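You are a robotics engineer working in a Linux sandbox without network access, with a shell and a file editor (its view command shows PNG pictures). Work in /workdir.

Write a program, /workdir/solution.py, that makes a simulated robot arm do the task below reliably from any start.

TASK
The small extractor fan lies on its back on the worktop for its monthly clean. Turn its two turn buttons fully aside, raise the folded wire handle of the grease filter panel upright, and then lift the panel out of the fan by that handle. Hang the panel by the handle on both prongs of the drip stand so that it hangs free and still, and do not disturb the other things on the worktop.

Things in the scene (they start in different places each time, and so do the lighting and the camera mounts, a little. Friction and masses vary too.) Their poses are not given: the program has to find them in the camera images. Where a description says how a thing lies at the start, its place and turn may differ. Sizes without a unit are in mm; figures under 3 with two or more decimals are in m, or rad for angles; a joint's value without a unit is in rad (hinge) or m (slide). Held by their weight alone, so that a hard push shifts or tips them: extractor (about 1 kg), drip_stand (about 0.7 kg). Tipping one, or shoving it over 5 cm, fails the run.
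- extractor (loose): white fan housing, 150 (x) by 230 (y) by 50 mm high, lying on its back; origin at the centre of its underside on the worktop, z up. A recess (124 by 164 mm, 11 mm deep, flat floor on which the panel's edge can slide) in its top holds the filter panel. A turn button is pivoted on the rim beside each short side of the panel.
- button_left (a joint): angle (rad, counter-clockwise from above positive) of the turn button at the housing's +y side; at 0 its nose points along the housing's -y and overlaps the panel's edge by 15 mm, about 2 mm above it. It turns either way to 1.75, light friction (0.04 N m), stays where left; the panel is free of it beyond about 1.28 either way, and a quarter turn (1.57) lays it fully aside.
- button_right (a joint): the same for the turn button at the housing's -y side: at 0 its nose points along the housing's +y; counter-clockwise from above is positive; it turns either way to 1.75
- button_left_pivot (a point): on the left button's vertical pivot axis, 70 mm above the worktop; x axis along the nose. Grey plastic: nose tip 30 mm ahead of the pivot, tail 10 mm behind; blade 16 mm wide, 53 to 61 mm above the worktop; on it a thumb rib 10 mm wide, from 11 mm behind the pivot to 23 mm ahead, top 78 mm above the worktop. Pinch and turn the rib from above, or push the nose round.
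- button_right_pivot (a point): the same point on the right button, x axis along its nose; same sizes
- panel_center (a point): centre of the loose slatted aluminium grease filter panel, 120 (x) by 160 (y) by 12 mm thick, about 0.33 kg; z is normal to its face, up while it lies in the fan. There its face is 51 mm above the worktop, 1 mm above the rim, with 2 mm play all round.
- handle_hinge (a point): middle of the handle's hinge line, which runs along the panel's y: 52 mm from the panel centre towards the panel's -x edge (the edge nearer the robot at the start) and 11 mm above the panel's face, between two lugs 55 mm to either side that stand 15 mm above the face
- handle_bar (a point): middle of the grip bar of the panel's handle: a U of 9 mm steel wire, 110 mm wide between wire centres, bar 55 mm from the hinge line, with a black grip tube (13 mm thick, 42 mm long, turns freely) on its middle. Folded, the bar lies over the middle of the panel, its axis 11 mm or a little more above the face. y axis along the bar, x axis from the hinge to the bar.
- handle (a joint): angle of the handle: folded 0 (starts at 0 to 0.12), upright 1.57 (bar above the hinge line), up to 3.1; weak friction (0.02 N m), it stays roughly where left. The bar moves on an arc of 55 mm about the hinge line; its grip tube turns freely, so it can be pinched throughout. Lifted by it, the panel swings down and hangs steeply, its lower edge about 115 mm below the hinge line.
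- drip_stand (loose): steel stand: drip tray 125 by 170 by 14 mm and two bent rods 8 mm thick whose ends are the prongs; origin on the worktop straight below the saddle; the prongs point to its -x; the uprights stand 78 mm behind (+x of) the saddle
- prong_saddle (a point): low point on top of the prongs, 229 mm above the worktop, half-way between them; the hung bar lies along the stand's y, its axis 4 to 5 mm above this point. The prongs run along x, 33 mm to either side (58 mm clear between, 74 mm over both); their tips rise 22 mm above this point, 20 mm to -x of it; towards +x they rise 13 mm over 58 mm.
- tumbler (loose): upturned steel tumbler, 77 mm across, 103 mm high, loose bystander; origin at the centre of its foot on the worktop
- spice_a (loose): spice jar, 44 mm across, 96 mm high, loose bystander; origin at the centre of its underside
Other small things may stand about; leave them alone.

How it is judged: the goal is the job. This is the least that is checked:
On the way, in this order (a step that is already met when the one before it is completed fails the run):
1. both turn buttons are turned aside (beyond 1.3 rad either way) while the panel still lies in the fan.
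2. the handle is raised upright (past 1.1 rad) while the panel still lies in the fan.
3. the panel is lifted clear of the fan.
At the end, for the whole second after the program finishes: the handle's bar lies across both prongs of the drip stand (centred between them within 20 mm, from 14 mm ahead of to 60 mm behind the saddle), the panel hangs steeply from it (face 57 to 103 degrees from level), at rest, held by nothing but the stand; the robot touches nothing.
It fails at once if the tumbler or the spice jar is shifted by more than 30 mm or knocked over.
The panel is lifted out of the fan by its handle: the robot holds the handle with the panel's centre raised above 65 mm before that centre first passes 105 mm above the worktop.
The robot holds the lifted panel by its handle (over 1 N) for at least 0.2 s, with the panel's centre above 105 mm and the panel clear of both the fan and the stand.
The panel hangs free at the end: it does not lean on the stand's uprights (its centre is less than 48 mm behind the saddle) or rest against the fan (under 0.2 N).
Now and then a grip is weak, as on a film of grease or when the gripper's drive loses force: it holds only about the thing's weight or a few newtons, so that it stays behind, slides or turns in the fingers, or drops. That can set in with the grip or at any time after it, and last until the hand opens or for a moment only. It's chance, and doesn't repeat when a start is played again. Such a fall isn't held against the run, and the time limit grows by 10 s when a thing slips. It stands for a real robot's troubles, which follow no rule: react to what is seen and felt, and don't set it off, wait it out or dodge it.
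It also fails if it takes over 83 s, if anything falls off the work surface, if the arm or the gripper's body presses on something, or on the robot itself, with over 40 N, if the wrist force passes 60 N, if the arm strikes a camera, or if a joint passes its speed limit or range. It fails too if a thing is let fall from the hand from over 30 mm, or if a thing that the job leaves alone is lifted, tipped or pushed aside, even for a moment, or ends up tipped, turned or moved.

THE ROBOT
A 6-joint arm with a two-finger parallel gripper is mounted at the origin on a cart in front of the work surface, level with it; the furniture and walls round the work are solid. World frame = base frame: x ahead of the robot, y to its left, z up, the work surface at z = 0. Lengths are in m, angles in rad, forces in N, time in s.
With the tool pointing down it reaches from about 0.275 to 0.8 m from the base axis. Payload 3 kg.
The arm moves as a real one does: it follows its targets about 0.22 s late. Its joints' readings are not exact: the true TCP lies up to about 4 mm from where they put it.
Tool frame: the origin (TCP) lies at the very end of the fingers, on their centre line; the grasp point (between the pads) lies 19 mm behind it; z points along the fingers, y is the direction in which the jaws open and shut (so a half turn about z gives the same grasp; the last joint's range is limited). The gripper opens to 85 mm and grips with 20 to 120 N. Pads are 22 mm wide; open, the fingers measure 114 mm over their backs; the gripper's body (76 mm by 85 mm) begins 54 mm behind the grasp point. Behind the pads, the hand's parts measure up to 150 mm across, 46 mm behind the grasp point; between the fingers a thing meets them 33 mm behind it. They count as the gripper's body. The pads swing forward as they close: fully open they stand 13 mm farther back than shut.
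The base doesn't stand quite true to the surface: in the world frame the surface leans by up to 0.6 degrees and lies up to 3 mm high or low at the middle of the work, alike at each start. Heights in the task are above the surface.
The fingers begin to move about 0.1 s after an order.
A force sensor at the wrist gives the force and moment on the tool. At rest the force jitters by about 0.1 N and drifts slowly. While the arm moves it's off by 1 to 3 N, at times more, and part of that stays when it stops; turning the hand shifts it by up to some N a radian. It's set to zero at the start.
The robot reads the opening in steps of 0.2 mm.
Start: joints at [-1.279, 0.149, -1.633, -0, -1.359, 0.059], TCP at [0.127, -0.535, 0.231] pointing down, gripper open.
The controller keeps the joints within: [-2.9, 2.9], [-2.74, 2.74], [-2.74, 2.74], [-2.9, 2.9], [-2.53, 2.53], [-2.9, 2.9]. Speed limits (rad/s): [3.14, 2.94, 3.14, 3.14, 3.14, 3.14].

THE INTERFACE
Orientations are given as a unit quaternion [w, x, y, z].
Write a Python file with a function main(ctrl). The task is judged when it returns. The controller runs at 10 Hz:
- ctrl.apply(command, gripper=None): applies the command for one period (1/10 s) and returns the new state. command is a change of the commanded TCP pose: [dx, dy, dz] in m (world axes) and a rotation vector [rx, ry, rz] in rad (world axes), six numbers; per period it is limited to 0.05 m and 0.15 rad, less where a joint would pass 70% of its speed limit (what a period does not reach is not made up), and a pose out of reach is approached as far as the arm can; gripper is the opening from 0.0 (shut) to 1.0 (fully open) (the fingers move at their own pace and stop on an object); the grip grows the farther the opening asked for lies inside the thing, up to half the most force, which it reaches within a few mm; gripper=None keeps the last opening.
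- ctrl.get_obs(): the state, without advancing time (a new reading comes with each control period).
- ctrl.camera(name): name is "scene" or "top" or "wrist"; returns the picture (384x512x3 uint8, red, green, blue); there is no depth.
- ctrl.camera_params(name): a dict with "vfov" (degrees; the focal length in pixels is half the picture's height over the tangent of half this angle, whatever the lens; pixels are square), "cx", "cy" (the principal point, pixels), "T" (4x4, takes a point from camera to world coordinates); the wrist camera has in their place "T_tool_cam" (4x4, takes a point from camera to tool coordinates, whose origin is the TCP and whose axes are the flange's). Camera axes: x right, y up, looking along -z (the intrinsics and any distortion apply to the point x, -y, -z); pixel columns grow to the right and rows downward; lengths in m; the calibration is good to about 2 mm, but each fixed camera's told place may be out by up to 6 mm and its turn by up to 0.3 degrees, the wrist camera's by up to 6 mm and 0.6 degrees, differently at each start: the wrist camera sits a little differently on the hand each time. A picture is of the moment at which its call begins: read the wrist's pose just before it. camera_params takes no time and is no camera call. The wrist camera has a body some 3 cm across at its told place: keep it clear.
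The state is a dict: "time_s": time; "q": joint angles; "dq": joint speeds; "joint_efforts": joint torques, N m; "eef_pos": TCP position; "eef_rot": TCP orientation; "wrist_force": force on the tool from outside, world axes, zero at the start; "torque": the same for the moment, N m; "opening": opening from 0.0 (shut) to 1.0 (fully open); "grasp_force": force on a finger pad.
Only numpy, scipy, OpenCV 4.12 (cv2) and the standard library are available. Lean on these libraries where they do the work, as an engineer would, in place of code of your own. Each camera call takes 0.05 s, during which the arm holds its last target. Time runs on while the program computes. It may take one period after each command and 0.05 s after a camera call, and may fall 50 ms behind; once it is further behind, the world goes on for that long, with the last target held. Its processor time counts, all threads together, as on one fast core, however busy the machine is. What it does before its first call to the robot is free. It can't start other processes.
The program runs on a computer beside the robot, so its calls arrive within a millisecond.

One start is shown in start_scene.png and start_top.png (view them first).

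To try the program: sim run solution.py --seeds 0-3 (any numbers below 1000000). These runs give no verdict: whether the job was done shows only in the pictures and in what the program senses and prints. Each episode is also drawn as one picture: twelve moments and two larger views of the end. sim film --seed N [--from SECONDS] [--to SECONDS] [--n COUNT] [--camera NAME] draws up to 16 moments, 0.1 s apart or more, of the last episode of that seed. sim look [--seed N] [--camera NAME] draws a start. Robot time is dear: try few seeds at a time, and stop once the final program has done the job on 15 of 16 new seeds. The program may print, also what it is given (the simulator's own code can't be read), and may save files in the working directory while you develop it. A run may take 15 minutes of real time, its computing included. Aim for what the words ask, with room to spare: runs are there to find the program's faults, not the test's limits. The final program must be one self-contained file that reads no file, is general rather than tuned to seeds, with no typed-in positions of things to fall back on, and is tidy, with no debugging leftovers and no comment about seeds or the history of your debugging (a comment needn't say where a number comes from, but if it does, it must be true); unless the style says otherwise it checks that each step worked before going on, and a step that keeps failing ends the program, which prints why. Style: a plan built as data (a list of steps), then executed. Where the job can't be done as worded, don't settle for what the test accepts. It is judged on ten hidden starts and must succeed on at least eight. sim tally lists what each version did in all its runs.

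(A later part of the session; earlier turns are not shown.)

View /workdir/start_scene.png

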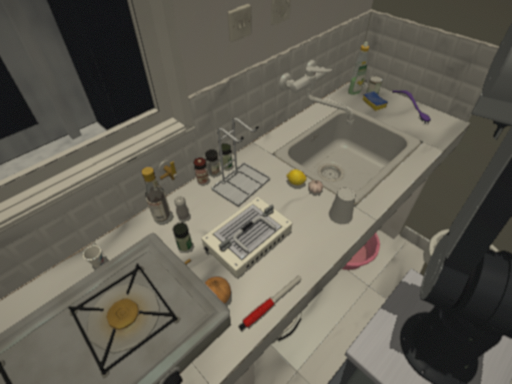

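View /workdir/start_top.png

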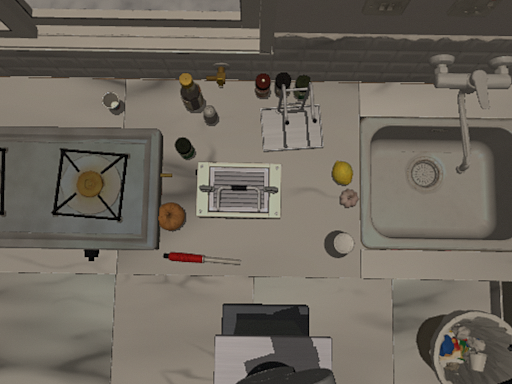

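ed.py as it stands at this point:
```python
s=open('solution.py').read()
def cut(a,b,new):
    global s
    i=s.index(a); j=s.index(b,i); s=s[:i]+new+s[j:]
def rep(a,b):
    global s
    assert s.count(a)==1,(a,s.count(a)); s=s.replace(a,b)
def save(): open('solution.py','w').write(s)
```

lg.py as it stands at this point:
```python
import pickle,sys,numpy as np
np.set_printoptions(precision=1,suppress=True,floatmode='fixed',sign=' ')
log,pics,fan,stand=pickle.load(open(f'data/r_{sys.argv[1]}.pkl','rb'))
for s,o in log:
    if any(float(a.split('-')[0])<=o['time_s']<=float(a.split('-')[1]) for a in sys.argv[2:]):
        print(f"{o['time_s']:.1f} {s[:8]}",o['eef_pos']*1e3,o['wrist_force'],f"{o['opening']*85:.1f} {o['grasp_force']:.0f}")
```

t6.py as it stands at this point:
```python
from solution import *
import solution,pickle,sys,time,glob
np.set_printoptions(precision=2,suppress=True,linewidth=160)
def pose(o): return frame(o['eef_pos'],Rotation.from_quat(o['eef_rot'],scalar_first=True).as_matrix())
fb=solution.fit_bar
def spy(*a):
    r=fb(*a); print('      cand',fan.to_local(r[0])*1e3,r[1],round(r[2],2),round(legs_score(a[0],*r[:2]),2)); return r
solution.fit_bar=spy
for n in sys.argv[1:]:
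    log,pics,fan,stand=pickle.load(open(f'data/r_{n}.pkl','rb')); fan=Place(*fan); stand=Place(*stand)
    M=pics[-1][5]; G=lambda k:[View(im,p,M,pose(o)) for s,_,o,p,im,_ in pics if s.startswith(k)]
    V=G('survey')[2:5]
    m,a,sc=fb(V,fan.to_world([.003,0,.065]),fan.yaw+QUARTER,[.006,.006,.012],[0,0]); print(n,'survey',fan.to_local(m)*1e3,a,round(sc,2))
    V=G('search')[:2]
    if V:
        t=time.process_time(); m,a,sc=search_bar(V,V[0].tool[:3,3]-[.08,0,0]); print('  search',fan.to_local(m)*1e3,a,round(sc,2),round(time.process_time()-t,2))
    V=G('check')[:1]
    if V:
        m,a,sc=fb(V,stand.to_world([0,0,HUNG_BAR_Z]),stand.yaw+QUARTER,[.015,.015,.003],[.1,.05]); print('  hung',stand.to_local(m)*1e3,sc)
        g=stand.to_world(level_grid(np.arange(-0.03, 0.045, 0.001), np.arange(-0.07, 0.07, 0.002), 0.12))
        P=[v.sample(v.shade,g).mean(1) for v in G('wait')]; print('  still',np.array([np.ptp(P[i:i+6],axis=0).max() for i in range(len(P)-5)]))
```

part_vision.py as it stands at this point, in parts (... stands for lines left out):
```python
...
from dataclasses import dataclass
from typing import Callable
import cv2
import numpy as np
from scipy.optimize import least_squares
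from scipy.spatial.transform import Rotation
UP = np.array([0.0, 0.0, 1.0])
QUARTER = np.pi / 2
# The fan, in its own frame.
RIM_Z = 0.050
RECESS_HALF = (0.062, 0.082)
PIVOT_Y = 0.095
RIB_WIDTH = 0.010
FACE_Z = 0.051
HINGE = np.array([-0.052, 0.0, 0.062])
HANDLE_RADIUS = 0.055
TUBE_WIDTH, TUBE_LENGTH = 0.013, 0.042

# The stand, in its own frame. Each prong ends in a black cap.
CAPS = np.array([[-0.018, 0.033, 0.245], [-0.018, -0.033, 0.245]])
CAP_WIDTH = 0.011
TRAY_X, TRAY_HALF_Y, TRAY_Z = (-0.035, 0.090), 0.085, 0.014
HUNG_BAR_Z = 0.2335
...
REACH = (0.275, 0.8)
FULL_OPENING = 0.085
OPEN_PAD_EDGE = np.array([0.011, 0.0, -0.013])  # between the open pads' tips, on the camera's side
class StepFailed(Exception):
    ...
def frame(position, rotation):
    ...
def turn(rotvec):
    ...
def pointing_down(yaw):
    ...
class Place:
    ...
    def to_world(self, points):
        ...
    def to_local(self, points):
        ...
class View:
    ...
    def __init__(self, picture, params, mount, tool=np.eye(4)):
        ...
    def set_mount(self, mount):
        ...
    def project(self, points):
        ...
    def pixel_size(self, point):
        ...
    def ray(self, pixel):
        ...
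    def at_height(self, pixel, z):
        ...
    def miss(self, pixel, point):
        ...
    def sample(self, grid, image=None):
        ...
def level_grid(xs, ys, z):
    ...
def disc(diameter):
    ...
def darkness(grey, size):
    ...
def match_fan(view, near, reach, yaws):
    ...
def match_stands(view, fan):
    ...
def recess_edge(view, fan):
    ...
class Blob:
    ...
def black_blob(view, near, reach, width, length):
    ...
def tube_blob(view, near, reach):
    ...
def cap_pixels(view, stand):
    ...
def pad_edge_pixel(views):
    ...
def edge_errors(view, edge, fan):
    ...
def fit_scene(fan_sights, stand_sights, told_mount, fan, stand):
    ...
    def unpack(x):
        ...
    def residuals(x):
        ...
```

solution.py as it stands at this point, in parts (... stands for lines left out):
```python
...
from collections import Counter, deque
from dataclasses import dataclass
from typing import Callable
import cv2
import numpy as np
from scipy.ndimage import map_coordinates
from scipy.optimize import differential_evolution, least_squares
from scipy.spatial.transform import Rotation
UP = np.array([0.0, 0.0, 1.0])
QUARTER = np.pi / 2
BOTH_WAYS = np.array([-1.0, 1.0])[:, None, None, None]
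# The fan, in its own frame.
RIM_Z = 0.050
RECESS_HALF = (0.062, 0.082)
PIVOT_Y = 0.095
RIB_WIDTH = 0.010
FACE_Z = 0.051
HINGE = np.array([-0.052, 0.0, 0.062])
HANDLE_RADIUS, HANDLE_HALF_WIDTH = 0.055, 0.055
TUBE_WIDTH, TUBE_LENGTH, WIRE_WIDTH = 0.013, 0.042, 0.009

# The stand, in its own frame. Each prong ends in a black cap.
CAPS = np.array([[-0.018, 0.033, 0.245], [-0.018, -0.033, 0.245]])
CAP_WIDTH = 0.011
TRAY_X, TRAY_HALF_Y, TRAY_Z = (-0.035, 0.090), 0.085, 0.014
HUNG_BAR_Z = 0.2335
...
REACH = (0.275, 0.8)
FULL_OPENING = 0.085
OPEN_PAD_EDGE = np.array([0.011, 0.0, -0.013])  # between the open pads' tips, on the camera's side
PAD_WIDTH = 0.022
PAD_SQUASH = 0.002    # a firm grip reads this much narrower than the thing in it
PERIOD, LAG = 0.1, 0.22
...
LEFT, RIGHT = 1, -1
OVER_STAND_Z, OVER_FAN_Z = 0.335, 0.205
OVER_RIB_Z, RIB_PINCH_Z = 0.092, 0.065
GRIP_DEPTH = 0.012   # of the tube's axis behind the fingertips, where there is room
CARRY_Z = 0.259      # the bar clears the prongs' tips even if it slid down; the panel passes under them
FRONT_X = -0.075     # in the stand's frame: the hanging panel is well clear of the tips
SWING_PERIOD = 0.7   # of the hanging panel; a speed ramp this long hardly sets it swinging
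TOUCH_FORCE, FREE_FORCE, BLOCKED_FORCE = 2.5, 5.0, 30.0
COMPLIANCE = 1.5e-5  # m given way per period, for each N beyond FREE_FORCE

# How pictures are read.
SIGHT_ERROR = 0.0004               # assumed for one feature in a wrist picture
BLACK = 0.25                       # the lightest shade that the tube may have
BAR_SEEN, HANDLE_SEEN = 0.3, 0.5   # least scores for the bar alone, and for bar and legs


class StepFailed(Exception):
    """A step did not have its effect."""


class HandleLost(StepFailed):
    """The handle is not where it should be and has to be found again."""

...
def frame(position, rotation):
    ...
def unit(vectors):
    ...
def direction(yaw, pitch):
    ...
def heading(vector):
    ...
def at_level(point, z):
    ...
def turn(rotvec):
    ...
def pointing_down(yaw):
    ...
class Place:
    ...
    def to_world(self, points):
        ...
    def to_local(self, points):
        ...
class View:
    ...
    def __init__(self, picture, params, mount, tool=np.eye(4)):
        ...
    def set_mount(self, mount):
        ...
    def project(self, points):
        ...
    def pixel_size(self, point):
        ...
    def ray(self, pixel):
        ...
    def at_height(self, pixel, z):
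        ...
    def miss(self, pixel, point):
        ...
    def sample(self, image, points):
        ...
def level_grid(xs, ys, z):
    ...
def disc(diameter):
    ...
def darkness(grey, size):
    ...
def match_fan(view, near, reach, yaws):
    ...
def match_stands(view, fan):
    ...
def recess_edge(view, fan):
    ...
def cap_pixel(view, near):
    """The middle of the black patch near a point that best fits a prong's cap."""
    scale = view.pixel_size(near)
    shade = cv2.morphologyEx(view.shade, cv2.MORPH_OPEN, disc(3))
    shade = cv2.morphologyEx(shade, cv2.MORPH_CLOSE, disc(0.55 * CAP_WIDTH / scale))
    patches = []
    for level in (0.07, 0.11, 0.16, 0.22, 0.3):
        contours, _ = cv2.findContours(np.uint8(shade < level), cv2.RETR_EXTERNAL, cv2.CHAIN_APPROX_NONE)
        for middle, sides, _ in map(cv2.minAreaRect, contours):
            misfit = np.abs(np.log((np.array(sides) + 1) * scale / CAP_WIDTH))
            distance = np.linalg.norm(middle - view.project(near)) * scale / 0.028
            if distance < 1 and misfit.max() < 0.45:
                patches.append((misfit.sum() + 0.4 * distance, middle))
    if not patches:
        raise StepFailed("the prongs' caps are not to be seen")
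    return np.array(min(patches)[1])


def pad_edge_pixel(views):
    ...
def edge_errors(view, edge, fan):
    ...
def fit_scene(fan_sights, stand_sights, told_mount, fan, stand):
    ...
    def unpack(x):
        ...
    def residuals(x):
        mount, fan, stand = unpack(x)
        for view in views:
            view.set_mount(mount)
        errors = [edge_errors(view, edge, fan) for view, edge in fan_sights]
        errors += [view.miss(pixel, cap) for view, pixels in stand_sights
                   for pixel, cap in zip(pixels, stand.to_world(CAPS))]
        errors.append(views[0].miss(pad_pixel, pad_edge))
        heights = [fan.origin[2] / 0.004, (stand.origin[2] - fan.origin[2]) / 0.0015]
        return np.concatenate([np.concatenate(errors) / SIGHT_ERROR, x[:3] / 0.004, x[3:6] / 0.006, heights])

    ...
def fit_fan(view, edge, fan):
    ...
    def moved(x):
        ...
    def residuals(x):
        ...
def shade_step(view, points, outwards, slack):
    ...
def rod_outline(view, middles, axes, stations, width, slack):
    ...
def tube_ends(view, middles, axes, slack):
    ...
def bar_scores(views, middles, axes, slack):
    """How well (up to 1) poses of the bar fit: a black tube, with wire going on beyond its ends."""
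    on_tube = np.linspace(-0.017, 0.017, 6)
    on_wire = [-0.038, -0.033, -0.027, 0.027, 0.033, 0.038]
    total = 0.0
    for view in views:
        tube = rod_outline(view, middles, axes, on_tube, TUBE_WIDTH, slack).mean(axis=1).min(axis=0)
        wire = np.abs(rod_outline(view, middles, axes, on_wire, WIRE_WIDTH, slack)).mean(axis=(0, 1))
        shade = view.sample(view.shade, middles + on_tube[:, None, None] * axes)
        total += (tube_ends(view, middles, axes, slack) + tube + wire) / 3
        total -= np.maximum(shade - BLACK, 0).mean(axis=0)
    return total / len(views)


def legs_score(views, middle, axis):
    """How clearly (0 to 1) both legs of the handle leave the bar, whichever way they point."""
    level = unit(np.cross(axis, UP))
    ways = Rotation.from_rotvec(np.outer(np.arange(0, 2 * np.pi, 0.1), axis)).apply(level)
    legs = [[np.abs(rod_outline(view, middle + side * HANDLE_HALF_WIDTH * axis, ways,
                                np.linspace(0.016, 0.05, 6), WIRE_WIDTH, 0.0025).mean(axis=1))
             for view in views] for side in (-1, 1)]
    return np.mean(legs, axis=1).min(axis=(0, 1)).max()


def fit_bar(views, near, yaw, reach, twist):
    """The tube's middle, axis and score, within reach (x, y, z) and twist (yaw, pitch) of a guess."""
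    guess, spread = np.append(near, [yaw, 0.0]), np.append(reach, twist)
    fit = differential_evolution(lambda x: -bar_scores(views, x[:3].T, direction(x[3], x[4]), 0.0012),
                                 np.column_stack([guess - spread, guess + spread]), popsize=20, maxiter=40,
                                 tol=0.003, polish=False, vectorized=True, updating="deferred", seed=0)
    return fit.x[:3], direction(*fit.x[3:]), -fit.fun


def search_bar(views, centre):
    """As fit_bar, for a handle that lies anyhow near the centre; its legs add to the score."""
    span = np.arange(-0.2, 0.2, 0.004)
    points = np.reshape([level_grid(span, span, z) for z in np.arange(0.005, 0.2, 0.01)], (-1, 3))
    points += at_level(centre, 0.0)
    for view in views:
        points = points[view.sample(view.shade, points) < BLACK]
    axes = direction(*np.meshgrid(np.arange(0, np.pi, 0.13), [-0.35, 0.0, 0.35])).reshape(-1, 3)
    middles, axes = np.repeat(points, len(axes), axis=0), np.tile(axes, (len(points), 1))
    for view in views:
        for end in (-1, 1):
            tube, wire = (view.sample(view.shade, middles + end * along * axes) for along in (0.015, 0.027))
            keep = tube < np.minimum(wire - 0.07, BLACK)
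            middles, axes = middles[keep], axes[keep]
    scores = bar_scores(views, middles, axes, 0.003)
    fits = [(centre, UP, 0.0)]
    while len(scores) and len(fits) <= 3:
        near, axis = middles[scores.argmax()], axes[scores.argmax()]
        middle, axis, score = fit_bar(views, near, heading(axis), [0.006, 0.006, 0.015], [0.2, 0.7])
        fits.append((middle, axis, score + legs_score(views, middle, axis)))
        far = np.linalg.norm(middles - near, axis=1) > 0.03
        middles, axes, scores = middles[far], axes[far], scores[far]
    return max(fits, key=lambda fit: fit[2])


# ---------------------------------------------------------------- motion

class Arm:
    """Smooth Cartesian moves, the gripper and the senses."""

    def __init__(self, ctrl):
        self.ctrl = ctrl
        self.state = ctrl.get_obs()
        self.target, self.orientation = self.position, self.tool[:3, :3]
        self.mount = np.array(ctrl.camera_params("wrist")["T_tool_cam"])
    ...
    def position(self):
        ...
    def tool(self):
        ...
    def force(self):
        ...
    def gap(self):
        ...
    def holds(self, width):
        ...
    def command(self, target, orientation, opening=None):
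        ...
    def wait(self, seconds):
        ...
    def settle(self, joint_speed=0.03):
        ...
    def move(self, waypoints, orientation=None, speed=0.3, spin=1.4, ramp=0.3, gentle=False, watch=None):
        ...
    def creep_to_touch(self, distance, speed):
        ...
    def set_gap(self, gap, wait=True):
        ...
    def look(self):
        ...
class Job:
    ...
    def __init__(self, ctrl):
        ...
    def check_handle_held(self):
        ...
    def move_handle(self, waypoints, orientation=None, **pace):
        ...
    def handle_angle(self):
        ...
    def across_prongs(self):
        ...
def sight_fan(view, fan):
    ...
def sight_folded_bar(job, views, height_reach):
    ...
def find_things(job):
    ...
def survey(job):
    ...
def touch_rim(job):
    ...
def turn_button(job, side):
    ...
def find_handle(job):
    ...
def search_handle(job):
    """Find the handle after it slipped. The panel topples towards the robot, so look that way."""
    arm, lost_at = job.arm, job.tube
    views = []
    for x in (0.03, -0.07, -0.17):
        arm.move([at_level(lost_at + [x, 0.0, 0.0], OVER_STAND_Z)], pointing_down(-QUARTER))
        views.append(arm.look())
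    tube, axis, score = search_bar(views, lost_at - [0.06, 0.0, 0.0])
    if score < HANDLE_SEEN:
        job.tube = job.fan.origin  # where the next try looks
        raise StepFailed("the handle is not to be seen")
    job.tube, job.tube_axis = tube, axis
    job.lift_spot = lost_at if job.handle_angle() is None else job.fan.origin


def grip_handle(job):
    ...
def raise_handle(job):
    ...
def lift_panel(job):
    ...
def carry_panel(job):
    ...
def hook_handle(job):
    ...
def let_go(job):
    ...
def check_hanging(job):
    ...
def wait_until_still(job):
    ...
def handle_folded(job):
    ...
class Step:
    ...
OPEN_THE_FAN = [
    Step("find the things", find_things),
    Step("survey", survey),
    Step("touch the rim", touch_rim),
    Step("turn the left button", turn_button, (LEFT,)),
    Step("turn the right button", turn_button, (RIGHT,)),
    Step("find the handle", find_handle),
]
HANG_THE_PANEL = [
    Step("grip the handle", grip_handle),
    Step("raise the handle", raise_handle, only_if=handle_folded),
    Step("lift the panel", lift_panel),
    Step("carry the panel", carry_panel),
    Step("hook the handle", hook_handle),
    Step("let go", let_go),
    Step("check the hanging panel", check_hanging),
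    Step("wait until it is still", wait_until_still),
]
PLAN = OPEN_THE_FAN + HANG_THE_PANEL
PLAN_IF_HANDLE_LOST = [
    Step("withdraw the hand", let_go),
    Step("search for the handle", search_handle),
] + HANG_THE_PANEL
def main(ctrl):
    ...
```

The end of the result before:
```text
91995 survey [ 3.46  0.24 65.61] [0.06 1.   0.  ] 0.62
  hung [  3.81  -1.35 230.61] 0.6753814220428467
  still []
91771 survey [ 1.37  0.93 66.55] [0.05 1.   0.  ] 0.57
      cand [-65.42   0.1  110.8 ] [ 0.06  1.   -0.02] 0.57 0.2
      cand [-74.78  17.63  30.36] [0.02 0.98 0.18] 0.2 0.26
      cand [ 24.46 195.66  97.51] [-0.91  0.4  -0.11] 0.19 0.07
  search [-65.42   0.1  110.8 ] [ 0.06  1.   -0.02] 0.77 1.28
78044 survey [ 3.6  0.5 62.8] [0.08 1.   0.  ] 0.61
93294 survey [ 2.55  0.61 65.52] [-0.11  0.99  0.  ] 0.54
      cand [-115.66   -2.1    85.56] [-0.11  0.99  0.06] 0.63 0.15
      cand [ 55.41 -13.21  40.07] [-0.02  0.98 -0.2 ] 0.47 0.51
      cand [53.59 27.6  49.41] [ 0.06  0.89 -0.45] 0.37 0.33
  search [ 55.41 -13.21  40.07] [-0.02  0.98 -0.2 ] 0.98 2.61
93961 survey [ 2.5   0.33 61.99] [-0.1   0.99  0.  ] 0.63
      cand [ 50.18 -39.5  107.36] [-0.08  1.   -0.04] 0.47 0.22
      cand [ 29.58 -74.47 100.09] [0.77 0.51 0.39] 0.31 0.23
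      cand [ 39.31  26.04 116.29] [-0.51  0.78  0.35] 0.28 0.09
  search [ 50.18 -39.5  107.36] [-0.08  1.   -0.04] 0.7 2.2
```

```bash
cd /workdir; python3 - <<'E'
s=open('/workdir/t6.py').read()
s=s.replace("round(legs_score(a[0],*r[:2]),2))","'ends',np.array([tube_ends(v,r[0][None],r[1][None],.003)[0] for v in a[0]]),'shade',np.array([v.sample(v.shade,r[0]+np.outer([-.035,-.026,-.015,.015,.026,.035],r[1])) for v in a[0]]).ravel())")
open('/workdir/t6.py','w').write(s)
E
python3 -m cProfile -s tottime t6.py 91771 93294 93961 | head -36
```

```text
91771 survey [ 1.37  0.93 66.55] [0.05 1.   0.  ] 0.57
      cand [-65.42   0.1  110.8 ] [ 0.06  1.   -0.02] 0.57 ends [0.8 0.9] shade [0.78 0.77 0.26 0.2  0.74 0.4  0.74 0.74 0.12 0.07 0.73 0.73]
      cand [-74.78  17.63  30.36] [0.02 0.98 0.18] 0.2 ends [-0.03  0.35] shade [0.77 0.77 0.25 0.21 0.22 0.61 0.27 0.38 0.25 0.25 0.36 0.22]
      cand [ 24.46 195.66  97.51] [-0.91  0.4  -0.11] 0.19 ends [0.46 0.82] shade [0.84 0.71 0.33 0.26 0.55 0.43 0.37 0.37 0.   0.   0.26 0.27]
  search [-65.42   0.1  110.8 ] [ 0.06  1.   -0.02] 0.77 1.24
93294 survey [ 2.55  0.61 65.52] [-0.11  0.99  0.  ] 0.54
      cand [-115.66   -2.1    85.56] [-0.11  0.99  0.06] 0.63 ends [0.87 0.87] shade [0.91 0.91 0.   0.   0.33 0.33 0.95 0.94 0.   0.   0.32 0.32]
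      cand [ 55.41 -13.21  40.07] [-0.02  0.98 -0.2 ] 0.47 ends [ 0.42 -0.09] shade [0.27 0.27 0.01 0.01 0.09 0.   0.13 0.13 0.12 0.16 0.12 0.12]
      cand [53.59 27.6  49.41] [ 0.06  0.89 -0.45] 0.37 ends [ 0.25 -0.03] shade [0.   0.02 0.   0.   0.   0.18 0.14 0.12 0.13 0.11 0.11 0.11]
  search [ 55.41 -13.21  40.07] [-0.02  0.98 -0.2 ] 0.98 2.76
93961 survey [ 2.5   0.33 61.99] [-0.1   0.99  0.  ] 0.63
      cand [ 50.18 -39.5  107.36] [-0.08  1.   -0.04] 0.47 ends [0.87 0.9 ] shade [0.94 0.57 0.08 0.04 0.42 0.67 0.95 0.61 0.05 0.1  0.75 0.7 ]
      cand [ 29.58 -74.47 100.09] [0.77 0.51 0.39] 0.31 ends [0.81 0.85] shade [0.52 0.67 0.2  0.13 0.54 0.1  0.31 0.74 0.11 0.08 0.53 0.56]
      cand [ 39.31  26.04 116.29] [-0.51  0.78  0.35] 0.28 ends [0.82 0.79] shade [0.48 0.77 0.23 0.15 1.01 0.28 0.74 0.69 0.14 0.17 0.93 1.02]
  search [ 50.18 -39.5  107.36] [-0.08  1.   -0.04] 0.7 2.28
         1291877 function calls (1274837 primitive calls) in 4.136 seconds

   Ordered by: internal time

   ncalls  tottime  percall  cumtime  percall filename:lineno(function)
     3702    0.939    0.000    0.950    0.000 solution.py:135(project)
     3702    0.643    0.000    0.643    0.000 {built-in method scipy.ndimage._nd_image.geometric_transform}
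    10092    0.220    0.000    0.220    0.000 {method 'reduce' of 'numpy.ufunc' objects}
    38040    0.193    0.000    0.193    0.000 _differentialevolution.py:1841(_select_samples)
       36    0.098    0.003    1.101    0.031 solution.py:380(<genexpr>)
    29517    0.080    0.000    0.126    0.000 numeric.py:1420(normalize_axis_tuple)
        3    0.078    0.026    2.769    0.923 solution.py:369(search_bar)
     3681    0.072    0.000    0.240    0.000 numeric.py:1556(cross)
     2754    0.069    0.000    0.643    0.000 solution.py:316(shade_step)
      505    0.066    0.000    0.066    0.000 {built-in method marshal.loads}
    91/88    0.065    0.001    0.070    0.001 {built-in method _imp.create_dynamic}
        6    0.062    0.010    0.062    0.010 {method 'repeat' of 'numpy.ndarray' objects}
     1836    0.062    0.000    0.761    0.000 solution.py:322(rod_outline)
    14745    0.056    0.000    0.208    0.000 numeric.py:1482(moveaxis)
      404    0.051    0.000    1.505    0.004 _differentialevolution.py:1544(__next__)
       27    0.040    0.001    0.265    0.010 solution.py:121(__init__)
```

```bash
cd /workdir; python3 - <<'E'
from ed import *
cut("def legs_score","def fit_bar","")
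rep("HANDLE_RADIUS, HANDLE_HALF_WIDTH = 0.055, 0.055","HANDLE_RADIUS = 0.055")
cut("def search_bar","# ---------------------------------------------------------------- motion",'''def search_bar(views, centre):
    """As fit_bar, for a bar that lies anyhow near the centre."""
    span = np.arange(-0.2, 0.2, 0.004)
    points = np.reshape([level_grid(span, span, z) for z in np.arange(0.005, 0.2, 0.01)], (-1, 3))
    points += at_level(centre, 0.0)
    points = points[np.median([view.sample(view.shade, points) for view in views], axis=0) < BLACK]
    axes = direction(np.arange(24) * np.pi / 24, np.zeros(24))
    for view in views:
        points = points[view.sample(view.shade, points) < 1.5 * BLACK]
    middles, axes = np.repeat(points, len(axes), axis=0), np.tile(axes, (len(points), 1))
    for on_tube, on_wire in ((0.015, 0.027), (-0.015, -0.027), (0.007, 0.036), (-0.007, -0.036)):
        for view in views:
            tube, wire = (view.sample(view.shade, middles + along * axes) for along in (on_tube, on_wire))
            lighter = wire > 1.4 * tube + 0.1
            middles, axes = middles[lighter], axes[lighter]
    scores = bar_scores(views, middles, axes, 0.003)
    fits = [(centre, UP, 0.0)]
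    while len(scores) and len(fits) <= 3:
        near, axis = middles[scores.argmax()], axes[scores.argmax()]
        middle, axis, score = fit_bar(views, near, heading(axis), [0.006, 0.006, 0.015], [0.2, 0.7])
        if all(tube_ends(view, middle[None], axis[None], 0.003) > 0.35 for view in views):
            fits.append((middle, axis, score))
        else:
            fits.append((middle, axis, 0.0))
        far = np.linalg.norm(middles - near, axis=1) > 0.03
        middles, axes, scores = middles[far], axes[far], scores[far]
    return max(fits, key=lambda fit: fit[2])


''')
rep('''        if all(tube_ends(view, middle[None], axis[None], 0.003) > 0.35 for view in views):
            fits.append((middle, axis, score))
        else:
            fits.append((middle, axis, 0.0))
''','''        ends_seen = all(tube_ends(view, middle[None], axis[None], 0.003) > 0.35 for view in views)
        fits.append((middle, axis, score if ends_seen else 0.0))
''')
rep('''    axes = direction(np.arange(24) * np.pi / 24, np.zeros(24))
    for view in views:
        points = points[view.sample(view.shade, points) < 1.5 * BLACK]
''','''    axes = direction(np.arange(24) * np.pi / 24, np.zeros(24))
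''')
rep('''    points = points[np.median(''','''    for view in views:
        points = points[view.sample(view.shade, points) < 1.5 * BLACK]  # glare may lighten one picture
    points = points[np.median(''')
cut("SIGHT_ERROR = ","class StepFailed",'''SIGHT_ERROR = 0.0004  # assumed for one feature in a wrist picture
BLACK = 0.25          # the lightest shade expected of the tube
BAR_SEEN = 0.35       # the least score at which the handle's bar counts as seen


''')
rep("HANDLE_SEEN","BAR_SEEN")
rep("0.22, 0.3):","0.22, 0.3, 0.4):")
save()
E
python3 t6.py 91771 93294 93961 | cut -c1-100
echo '[[["lift",21]],[["carry",7]],[["raise",8],["hook",3]]]' > inj.json; rm -f data/lock*; cat solution.py harness.py inj.py > dev_inj.py; sim run dev_inj.py --seeds 5-7
```

```text
91771 survey [ 1.37  0.93 66.55] [0.05 1.   0.  ] 0.57
      cand [-66.36  -1.79 114.93] [ 0.08  0.99 -0.15] 0.56 ends [0.75 0.9 ] shade [0.67 0.7  0.26 0.
      cand [-67.63   3.62  96.28] [0.03 0.99 0.11] 0.42 ends [0.8  0.82] shade [0.77 0.77 0.26 0.2  
      cand [-7.89 98.41 47.53] [-0.98  0.08 -0.2 ] 0.26 ends [0.71 0.86] shade [1.08 1.08 0.25 0.44 
  search [-66.36  -1.79 114.93] [ 0.08  0.99 -0.15] 0.56 1.07
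93294 survey [ 2.55  0.61 65.52] [-0.11  0.99  0.  ] 0.54
      cand [-115.64   -2.13   85.53] [-0.12  0.99  0.06] 0.63 ends [0.87 0.87] shade [0.91 0.91 0.  
      cand [ 55.32 -13.18  40.39] [-0.01  0.98 -0.22] 0.47 ends [ 0.43 -0.09] shade [0.27 0.27 0.   
      cand [54.94 30.4  40.5 ] [ 0.05  0.94 -0.35] 0.41 ends [0.26 0.02] shade [0.   0.01 0.   0.   
  search [-115.64   -2.13   85.53] [-0.12  0.99  0.06] 0.63 1.54
93961 survey [ 2.5   0.33 61.99] [-0.1   0.99  0.  ] 0.63
      cand [ 50.05 -39.34 106.72] [-0.07  1.   -0.04] 0.47 ends [0.87 0.9 ] shade [0.94 0.57 0.08 0.
      cand [-8.39 96.87 55.19] [0.89 0.21 0.41] 0.24 ends [0.79 0.78] shade [1.01 0.85 0.46 0.24 1.0
      cand [ 40.02  24.27 121.49] [-0.45  0.74  0.5 ] 0.28 ends [0.84 0.82] shade [0.62 0.71 0.22 0.
  search [ 50.05 -39.34 106.72] [-0.07  1.   -0.04] 0.47 0.97
seed 5: ran (54.97 s, 0.82 s of it while the program computed)
  peaks (forces smoothed over 0.04 s; joint_speed as a share of its limit): {'wrist_N': 16.67, 'joint_speed': 0.46}
  printed:
      0.0 find the things        F  0.0 fz  0.0 gap 85.0 
    INJECT [['lift', 21]]
     10.5 survey                 F  3.2 fz  0.1 gap 85.0 fan [536.5  15.6  -0.2] -0.092 stand [686.3  16.8  -2.4] -0.052
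     14.0 touch the rim          F 13.8 fz -0.2 gap  0.0 fan [536.5  15.6   2.8] -0.092 stand [686.3  16.8   0.6] -0.052
     18.6 turn the left button   F 17.7 fz -0.5 gap 32.1 
     24.3 turn the right button  F 13.1 fz  0.1 gap 32.1 
     26.5 find the handle        F  2.1 fz -0.2 gap 85.0 fan [537.   14.9   2.8] -0.099 stand [686.3  16.8   0.6] -0.052 tube [ 2.2 -0.2 64.6] [0.0988 0.9951 0.    ] d 0.0
     29.0 grip the handle        F  1.9 fz  0.1 gap 10.6  tube [ 2.2 -0.3 64.6] [0.0988 0.9951 0.    ] d 11.4
     31.0 raise the handle       F  2.0 fz -1.7 gap 10.6 
     33.4 lift the panel         F  5.0 fz  0.5 gap  1.4 
    At 33.4 s 'lift the panel' failed: the handle is not in the fingers.
     34.7 withdraw the hand      F  1.6 fz  0.5 gap 33.9 
     38.0 search for the handle  F  1.5 fz -0.0 gap 85.0 fan [537.   14.9   2.8] -0.099 stand [686.3  16.8   0.6] -0.052 tube [-106.5   -1.5   66.7] [ 0.0655  0.9949 -0.0772] d 11.4
     41.6 grip the handle        F  2.4 fz  0.3 gap 10.9  tube [-106.5   -1.8   66.8] [ 0.0655  0.9949 -0.0772] d 11.4
     45.1 lift the panel         F  4.3 fz -3.4 gap 10.9 
     46.5 carry the panel        F  3.9 fz -3.6 gap 10.9 
     50.4 hook the handle        F  4.7 fz  2.4 gap 10.9  bar [  3.2  -0.2 233.4]
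     51.7 let go                 F  2.5 fz  0.8 gap 33.9 
     52.3 check the hanging pane F  0.6 fz -0.1 gap 85.0  bar [  3.   -0.6 233.5]
     53.5 wait until it is still F  0.6 fz  0.3 gap 85.0 
    The panel hangs on the drip stand.
    data/r_68381.pkl
seed 6: ran (58.43 s, 0.78 s of it while the program computed)
  peaks (forces smoothed over 0.04 s; joint_speed as a share of its limit): {'wrist_N': 15.99, 'joint_speed': 0.46}
  printed:
      0.0 find the things        F  0.0 fz  0.0 gap 85.0 
    INJECT [['carry', 7]]
     10.2 survey                 F  3.3 fz  0.4 gap 85.0 fan [534.7 -10.8   2.3] 0.042 stand [689.1 -97.9  -1.6] 0.116
     14.2 touch the rim          F 13.5 fz -0.3 gap  0.0 fan [534.7 -10.8   2.7] 0.042 stand [689.1 -97.9  -1.2] 0.116
     18.9 turn the left button   F 17.2 fz  0.1 gap 32.1 
     24.6 turn the right button  F 14.6 fz  0.1 gap 32.1 
     26.8 find the handle        F  1.5 fz  0.2 gap 85.0 fan [535.  -11.9   2.7] 0.037 stand [689.1 -97.9  -1.2] 0.116 tube [ 5.4  0.3 64.3] [-0.0367  0.9993  0.    ] d 0.0
     29.3 grip the handle        F  1.5 fz  0.1 gap 10.6  tube [ 5.5 -0.1 64.3] [-0.0367  0.9993  0.    ] d 11.4
     31.3 raise the handle       F  3.6 fz -3.0 gap 10.6 
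     33.9 lift the panel         F  5.0 fz -3.6 gap 10.6 
     34.9 carry the panel        F  5.3 fz  0.3 gap  1.4 
    At 34.9 s 'carry the panel' failed: the handle is not in the fingers.
     36.2 withdraw the hand      F  1.6 fz  1.1 gap 33.9 
     39.7 search for the handle  F  1.9 fz -0.3 gap 85.0 fan [535.  -11.9   2.7] 0.037 stand [689.1 -97.9  -1.2] 0.116 tube [-105.7  -44.1  100.1] [-0.3496  0.904  -0.2463] d 11.4
     45.0 grip the handle        F  2.6 fz -0.3 gap 10.9  tube [-105.7  -44.5  100.2] [-0.3496  0.904  -0.2463] d 12.3
     48.6 lift the panel         F  4.8 fz -4.4 gap 10.9 
     49.9 carry the panel        F  4.8 fz -4.4 gap 10.9 
     53.9 hook the handle        F  4.9 fz  0.6 gap 10.9  bar [  3.2  -0.3 233.2]
     55.2 let go                 F  1.8 fz  0.3 gap 33.9 
     56.0 check the hanging pane F  0.6 fz  0.4 gap 85.0  bar [  2.9  -0.7 233.5]
     57.0 wait until it is still F  0.6 fz  0.2 gap 85.0 
    The panel hangs on the drip stand.
    data/r_76161.pkl
seed 7: ran (61.45 s, 1.1 s of it while the program computed)
  peaks (forces smoothed over 0.04 s; joint_speed as a share of its limit): {'wrist_N': 14.42, 'joint_speed': 0.45}
  printed:
      0.0 find the things        F  0.0 fz  0.0 gap 85.0 
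    INJECT [['raise', 8], ['hook', 3]]
     10.4 survey                 F  3.6 fz  0.0 gap 85.0 fan [518.   82.6   2.3] -0.310 stand [660.9   0.8  -2.3] -0.066
     14.3 touch the rim          F  9.7 fz -1.1 gap  0.0 fan [518.   82.6   3.2] -0.310 stand [660.9   0.8  -1.4] -0.066
     18.9 turn the left button   F 14.9 fz  0.3 gap 32.1 
     24.6 turn the right button  F 14.7 fz -0.6 gap 32.1 
     26.8 find the handle        F  2.2 fz -0.0 gap 85.0 fan [518.2  81.7   3.2] -0.313 stand [660.9   0.8  -1.4] -0.066 tube [ 4.3  0.6 63.6] [0.3082 0.9513 0.    ] d 0.0
     29.4 grip the handle        F  1.7 fz -0.2 gap 10.6  tube [ 4.5  0.4 63.6] [0.3082 0.9513 0.    ] d 10.9
     31.4 raise the handle       F 11.8 fz 10.7 gap 10.2 
     34.0 lift the panel         F 11.6 fz -3.2 gap 10.2 
     35.6 carry the panel        F  4.3 fz -3.0 gap 10.2 
     36.2 hook the handle        F  3.5 fz  0.9 gap  1.4  bar [-57.6  -0.2 271. ]
    At 36.2 s 'hook the handle' failed: the handle is not in the fingers.
     37.5 withdraw the hand      F  1.2 fz -0.1 gap 33.9 
     40.7 search for the handle  F  2.2 fz -0.1 gap 85.0 fan [518.2  81.7   3.2] -0.313 stand [660.9   0.8  -1.4] -0.066 tube [ 64.8 -49.5  65.6] [ 0.4122  0.9103 -0.0392] d 10.9
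     46.4 grip the handle        F  2.2 fz -0.2 gap 10.9  tube [ 65.  -49.9  65.6] [ 0.4122  0.9103 -0.0392] d 12.3
     49.5 lift the panel         F  3.8 fz -2.7 gap 10.9 
     51.0 carry the panel        F  3.4 fz -3.2 gap 10.9 
     54.9 hook the handle        F  4.7 fz  4.5 gap 10.9  bar [  3.7  -0.2 234.8]
     56.2 let go                 F  4.5 fz  0.8 gap 33.9 
     57.0 check the hanging pane F  0.7 fz -0.2 gap 85.0  bar [  5.2  -1.2 233.5]
     60.0 wait until it is still F  0.3 fz -0.0 gap 85.0 
    The panel hangs on the drip stand.
    data/r_93091.pkl
seed 5 drawn, picture: /workdir/pics/film_11_5.png
seed 6 drawn, picture: /workdir/pics/film_11_6.png
seed 7 drawn, picture: /workdir/pics/film_11_7.png
3 run
```

View /workdir/pics/film_11_6.png

```bash
cd /workdir; sim film --seed 7 --from 35.8 --to 56 --n 16; python3 lg.py 93091 15.7-16.6 29.8-31.6 40.7-44; python3 t6.py 68381 76161 93091 | grep -A1 still
```

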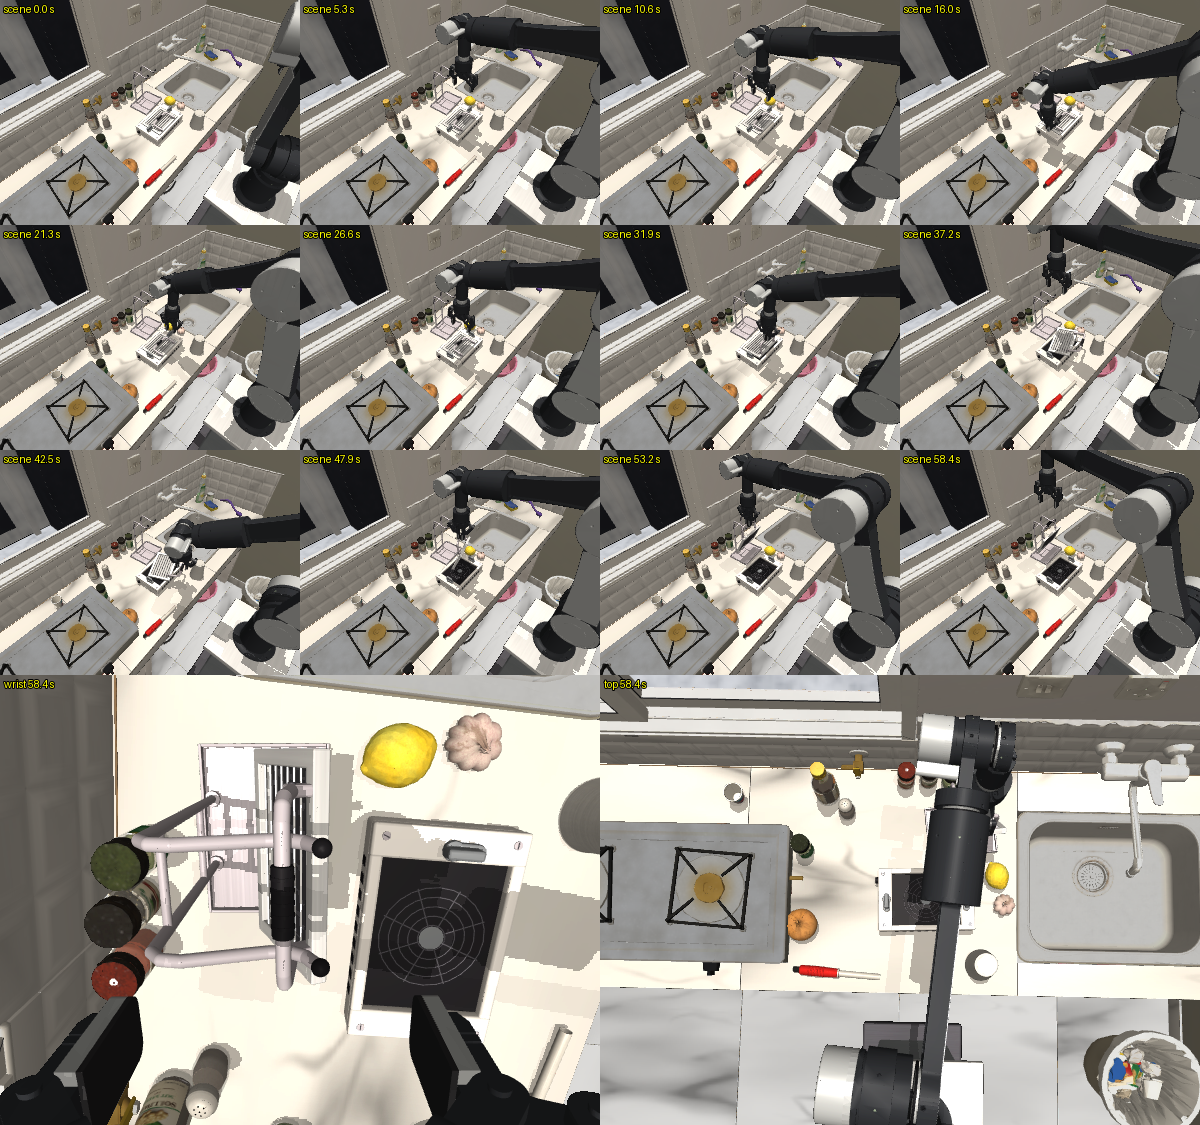

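```text
picture: /workdir/pics/part_0_7.png
15.7 turn the [ 548.7  173.3   76.7] [ 0.4  0.3 -0.5] 36.0 0
15.8 turn the [ 547.7  172.9   72.4] [-0.2 -0.1 -0.4] 36.0 0
15.9 turn the [ 547.4  172.8   70.3] [-0.4  0.1  0.1] 36.0 0
16.0 turn the [ 547.4  172.8   69.5] [-0.7  0.1  0.1] 22.9 0
16.1 turn the [ 547.3  172.7   69.4] [-3.2 -0.0 13.2] 8.3 51
16.2 turn the [ 547.3  172.8   69.4] [-2.8 -0.8 12.3] 8.1 61
16.3 turn the [ 547.3  172.7   69.4] [-2.7 -0.6 12.5] 8.1 61
16.4 turn the [ 547.3  172.8   69.4] [-2.6 -1.0 12.6] 8.1 61
16.5 turn the [ 547.3  172.8   69.4] [-3.3 -0.3 13.5] 8.1 61
29.8 raise th [ 521.0   80.4   57.1] [ 0.2 -0.1 -1.5] 10.6 58
29.9 raise th [ 519.7   80.1   62.3] [-0.1 -0.1 -1.9] 10.6 58
30.0 raise th [ 519.3   80.0   69.0] [ 0.3  0.6 -1.0] 10.6 58
30.1 raise th [ 518.8   79.9   75.6] [-1.9  1.6 -2.0] 10.6 58
30.2 raise th [ 517.1   79.9   81.0] [-0.9  0.7 -1.9] 10.6 58
30.3 raise th [ 514.6   81.1   85.6] [ 0.6 -0.6  0.2] 14.5 0
30.4 raise th [ 511.3   83.0   89.9] [ 0.5 -0.1 -0.3] 14.5 0
30.5 raise th [ 508.0   84.7   93.9] [ 2.8 -2.3  1.6] 10.2 59
30.6 raise th [ 504.1   86.4   97.5] [ 3.7 -1.7  2.1] 10.2 59
30.7 raise th [ 499.9   88.0  100.6] [ 3.2 -1.9  2.2] 10.2 59
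30.8 raise th [ 495.4   89.5  103.2] [ 3.2 -2.3  3.4] 10.2 59
30.9 raise th [ 490.8   91.1  105.5] [ 3.9 -1.6  3.9] 10.2 59
31.0 raise th [ 486.1   92.6  107.3] [ 4.0 -1.6  5.1] 10.2 59
31.1 raise th [ 481.3   94.2  108.8] [ 4.3 -2.1  6.3] 10.2 59
31.2 raise th [ 477.1   95.6  109.8] [ 3.8 -1.7  7.5] 10.2 59
31.3 raise th [ 474.2   96.7  110.6] [ 3.8 -1.7  9.2] 10.2 60
31.4 raise th [ 472.6   97.3  111.1] [ 4.1 -2.7 10.7] 10.2 60
31.5 lift the [ 471.9   97.5  111.3] [ 4.1 -2.9 10.4] 10.2 60
40.7 search f [ 428.7    5.1  335.3] [-0.1 -0.0 -0.1] 85.0 0
41.3 grip the [ 427.6    5.0  335.5] [ 0.2 -0.2  0.1] 85.0 0
41.4 grip the [ 427.6    5.1  335.5] [ 0.0 -0.2 -0.1] 73.0 0
41.5 grip the [ 428.0    5.9  335.2] [-0.9 -0.2 -0.3] 58.9 0
41.6 grip the [ 435.3    7.5  335.7] [-1.3 -0.6 -0.7] 43.6 0
41.7 grip the [ 452.5   10.4  336.6] [ 0.1 -0.1 -0.2] 33.9 0
41.8 grip the [ 474.9   14.3  337.0] [ 0.9 -0.9 -1.1] 33.9 0
41.9 grip the [ 499.2   18.7  337.1] [ 0.6 -0.3 -0.8] 33.9 0
42.0 grip the [ 521.6   22.8  336.6] [ 1.1  0.2 -0.5] 33.9 0
42.1 grip the [ 538.2   26.0  335.3] [ 0.8  1.5  1.2] 33.9 0
42.2 grip the [ 547.7   27.6  331.4] [ 0.1 -0.3  0.8] 33.9 0
42.3 grip the [ 555.2   28.0  324.3] [ 0.1 -0.0  0.8] 33.9 0
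42.4 grip the [ 559.5   28.2  308.9] [ 0.0  1.1  1.5] 33.9 0
42.5 grip the [ 560.5   28.3  285.6] [-0.3 -0.7  0.2] 33.9 0
42.6 grip the [ 561.4   28.3  260.3] [ 1.8  0.1 -0.5] 33.9 0
42.7 grip the [ 562.3   28.5  234.2] [ 1.2  1.8 -0.4] 33.9 0
42.8 grip the [ 563.2   27.8  207.8] [-0.1  1.5 -0.1] 33.9 0
42.9 grip the [ 564.0   26.5  181.2] [-0.9 -0.4  1.3] 33.9 0
43.0 grip the [ 564.8   25.1  154.7] [ 0.4  0.3 -0.2] 33.9 0
43.1 grip the [ 565.0   23.8  130.9] [ 0.0 -0.5  0.4] 33.9 0
43.2 grip the [ 564.9   22.7  113.4] [ 1.2  0.2 -0.6] 33.9 0
43.3 grip the [ 564.8   20.9  102.8] [ 0.4 -0.8 -0.1] 33.9 0
43.4 grip the [ 564.8   18.8   96.7] [-0.1 -0.2 -0.9] 33.9 0
43.5 grip the [ 565.0   17.2   92.0] [ 0.1 -1.0 -0.2] 33.9 0
43.6 grip the [ 564.8   16.1   87.3] [ 0.0 -0.6 -0.5] 33.9 0
43.7 grip the [ 564.7   15.4   82.6] [ 0.2  0.1 -0.2] 33.9 0
43.8 grip the [ 564.7   15.0   78.2] [ 0.4  0.1  0.8] 33.9 0
43.9 grip the [ 564.6   14.7   74.3] [ 0.2 -0.7 -0.3] 33.9 0
44.0 grip the [ 564.6   14.6   71.6] [-0.1  0.2 -0.2] 33.9 0
  still [0.03]
76161 survey [ 3.08  1.66 64.12] [-0.04  1.    0.  ] 0.62
--
  still [0.03]
93091 survey [ 2.06  1.3  63.57] [0.31 0.95 0.  ] 0.6
--
  still [0.1  0.1  0.1  0.1  0.1  0.09 0.09 0.09 0.08 0.08 0.07 0.07 0.06 0.06 0.05]
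```

View /workdir/pics/part_0_7.png

```bash
cd /workdir; cat > t7.py <<'E'
from solution import *
import pickle,sys
np.set_printoptions(precision=2,suppress=True,linewidth=200)
def pose(o): return frame(o['eef_pos'],Rotation.from_quat(o['eef_rot'],scalar_first=True).as_matrix())
O=[]
for n in sys.argv[1:]:
    log,pics,fan,stand=pickle.load(open(f'data/r_{n}.pkl','rb')); stand=Place(*stand)
    V=[View(im,p,M,pose(o)) for s,_,o,p,im,M in pics if s.startswith('wait')]
    print(np.array([p[2]['time_s'] for p in pics if p[0].startswith('wait')]))
    g=stand.to_world(level_grid(np.arange(-0.03, 0.045, 0.001), np.arange(-0.07, 0.07, 0.002), 0.12))
    P=np.array([v.sample(v.shade,g).mean(1) for v in V]); k=np.ptp(P,axis=0).argmax(); gr=np.gradient(P.mean(0))
    print(k,gr[k],abs(gr).max(),'mm',(P[:,k]-P[:,k].mean())/gr[k])
    O.append(np.vstack([V[0].grey,np.clip(np.std([v.grey for v in V[:6]],0)*15,0,255)]))
cv2.imwrite('m.png',np.hstack(O).astype(np.uint8))
E
python3 t7.py 68381 76161 93091
```

View /workdir/m.png

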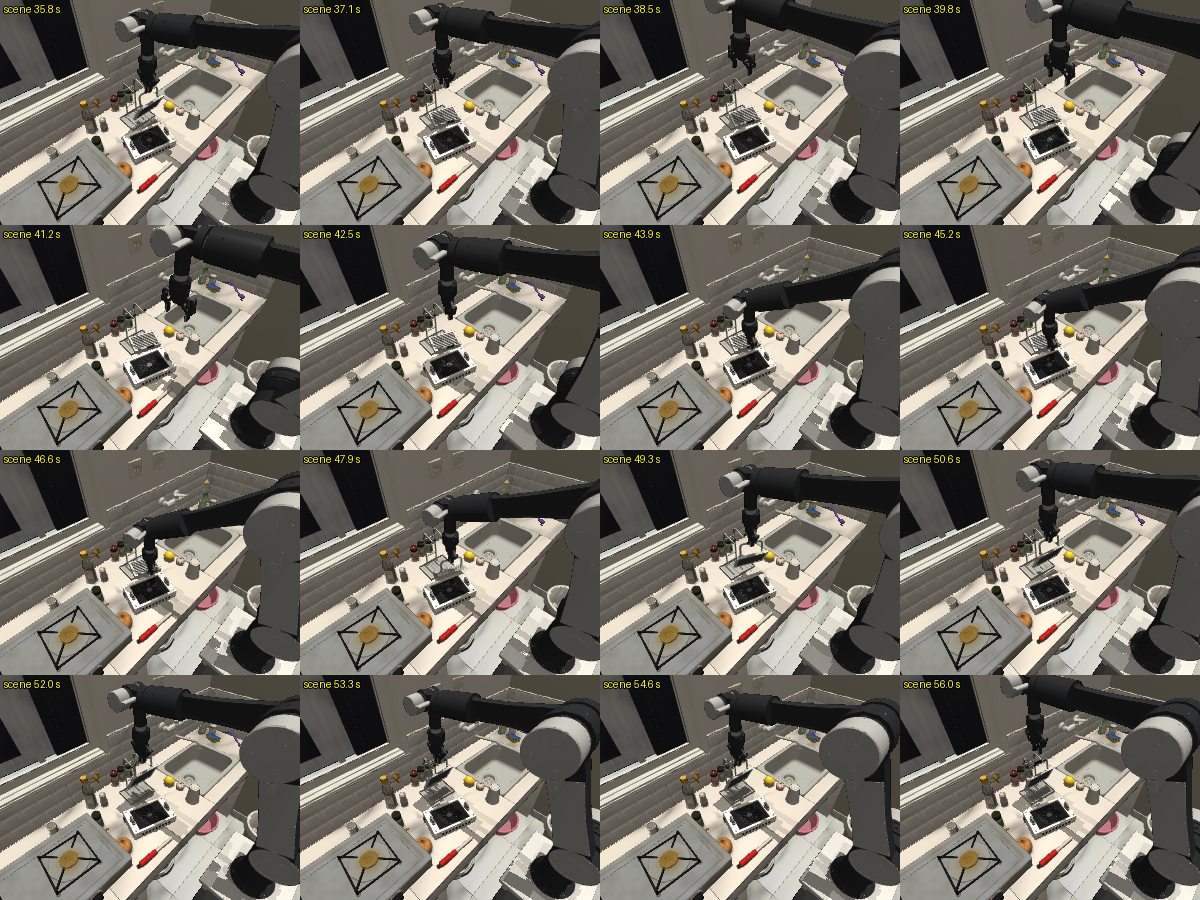

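```text
[52.57 52.72 52.97 53.12 53.37 53.52]
27 -0.010083944 0.17108044 mm [ 1.06  0.78 -1.1  -1.92  0.17  1.01]
[56.12 56.27 56.52 56.67 56.83 56.98]
21 0.14650612 0.14650612 mm [-0.18  0.02  0.04  0.02  0.05  0.04]
[57.15 57.3  57.45 57.6  57.75 57.9  58.05 58.2  58.35 58.5  58.65 58.8  58.95 59.1  59.25 59.4  59.55 59.7  59.85 60.  ]
45 0.008709803 0.05241266 mm [-5.38 -4.18  6.08  5.56 -5.54 -4.79  5.65  5.86 -3.34 -4.3   3.13  4.43 -2.1  -3.92  1.2   3.16 -0.42 -2.01 -0.12  1.03]
```

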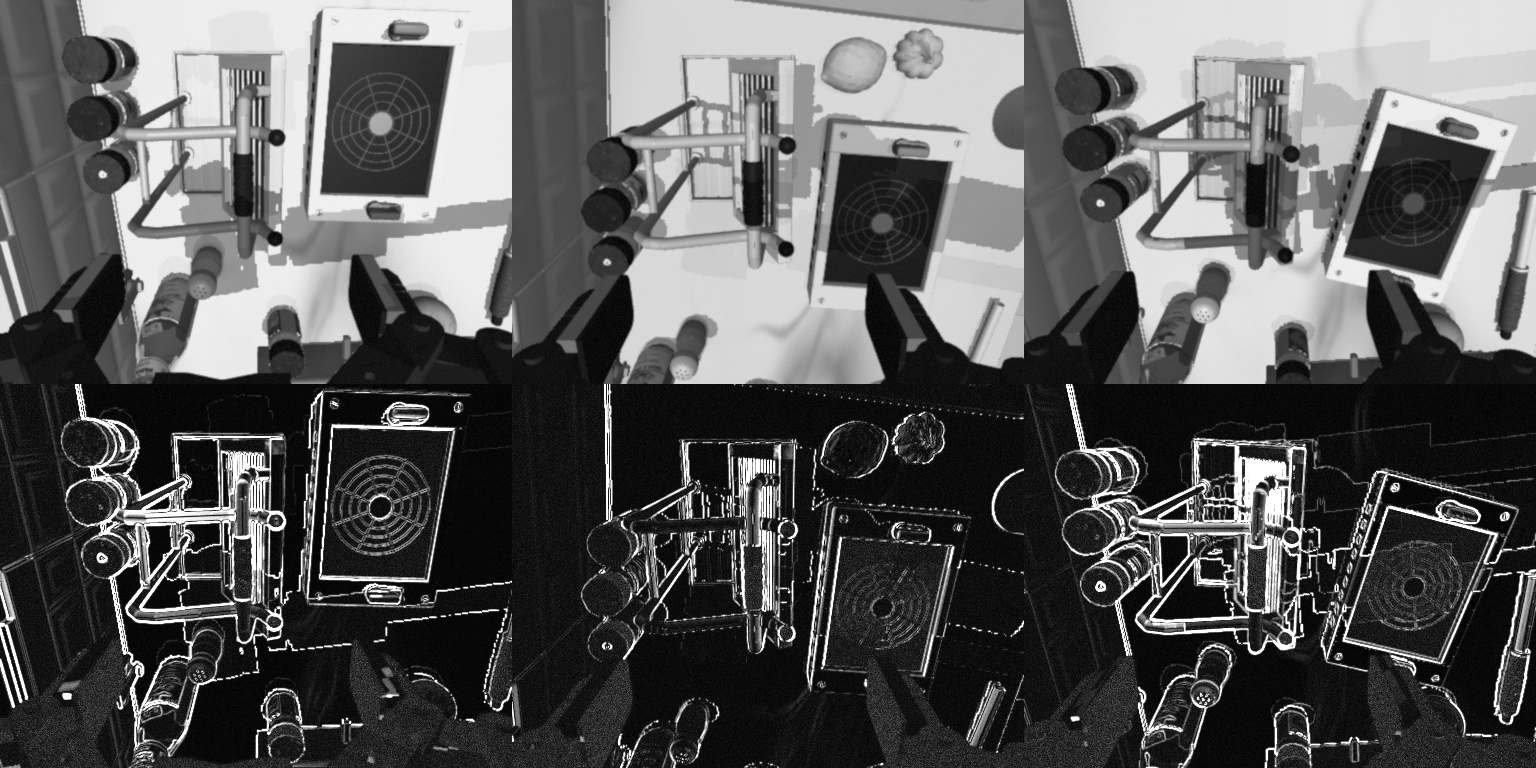

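```bash
cd /workdir; cat > t8.py <<'E'
from solution import *
import pickle,sys
np.set_printoptions(precision=2,suppress=True,linewidth=200)
def pose(o): return frame(o['eef_pos'],Rotation.from_quat(o['eef_rot'],scalar_first=True).as_matrix())
for n in sys.argv[1:]:
    log,pics,fan,stand=pickle.load(open(f'data/r_{n}.pkl','rb')); stand=Place(*stand)
    V=[View(im,p,M,pose(o)) for s,_,o,p,im,M in pics if s.startswith('wait')]
    g=stand.to_world(level_grid(np.arange(-0.025, 0.03, 0.001), np.arange(-0.075, -0.02, 0.001), 0.11))
    P=np.array([cv2.GaussianBlur(v.sample(v.shade,g),(0,0),2) for v in V])
    gr=np.gradient(P,axis=1).std()
    print(n,V[0].project(g[[0,-1],[0,-1]]).ravel(),np.array([np.sqrt(P[i:i+6].var(0).mean())/gr for i in range(len(P)-5)]))
E
python3 t8.py 68381 76161 93091
```

```text
68381 [278.69  59.95 219.05 121.2 ] [0.24]
76161 [276.51  63.56 216.06 126.  ] [0.2]
93091 [273.19  67.52 213.87 129.28] [0.95 0.93 0.89 0.86 0.78 0.75 0.71 0.67 0.6  0.53 0.46 0.45 0.36 0.36 0.31]
```

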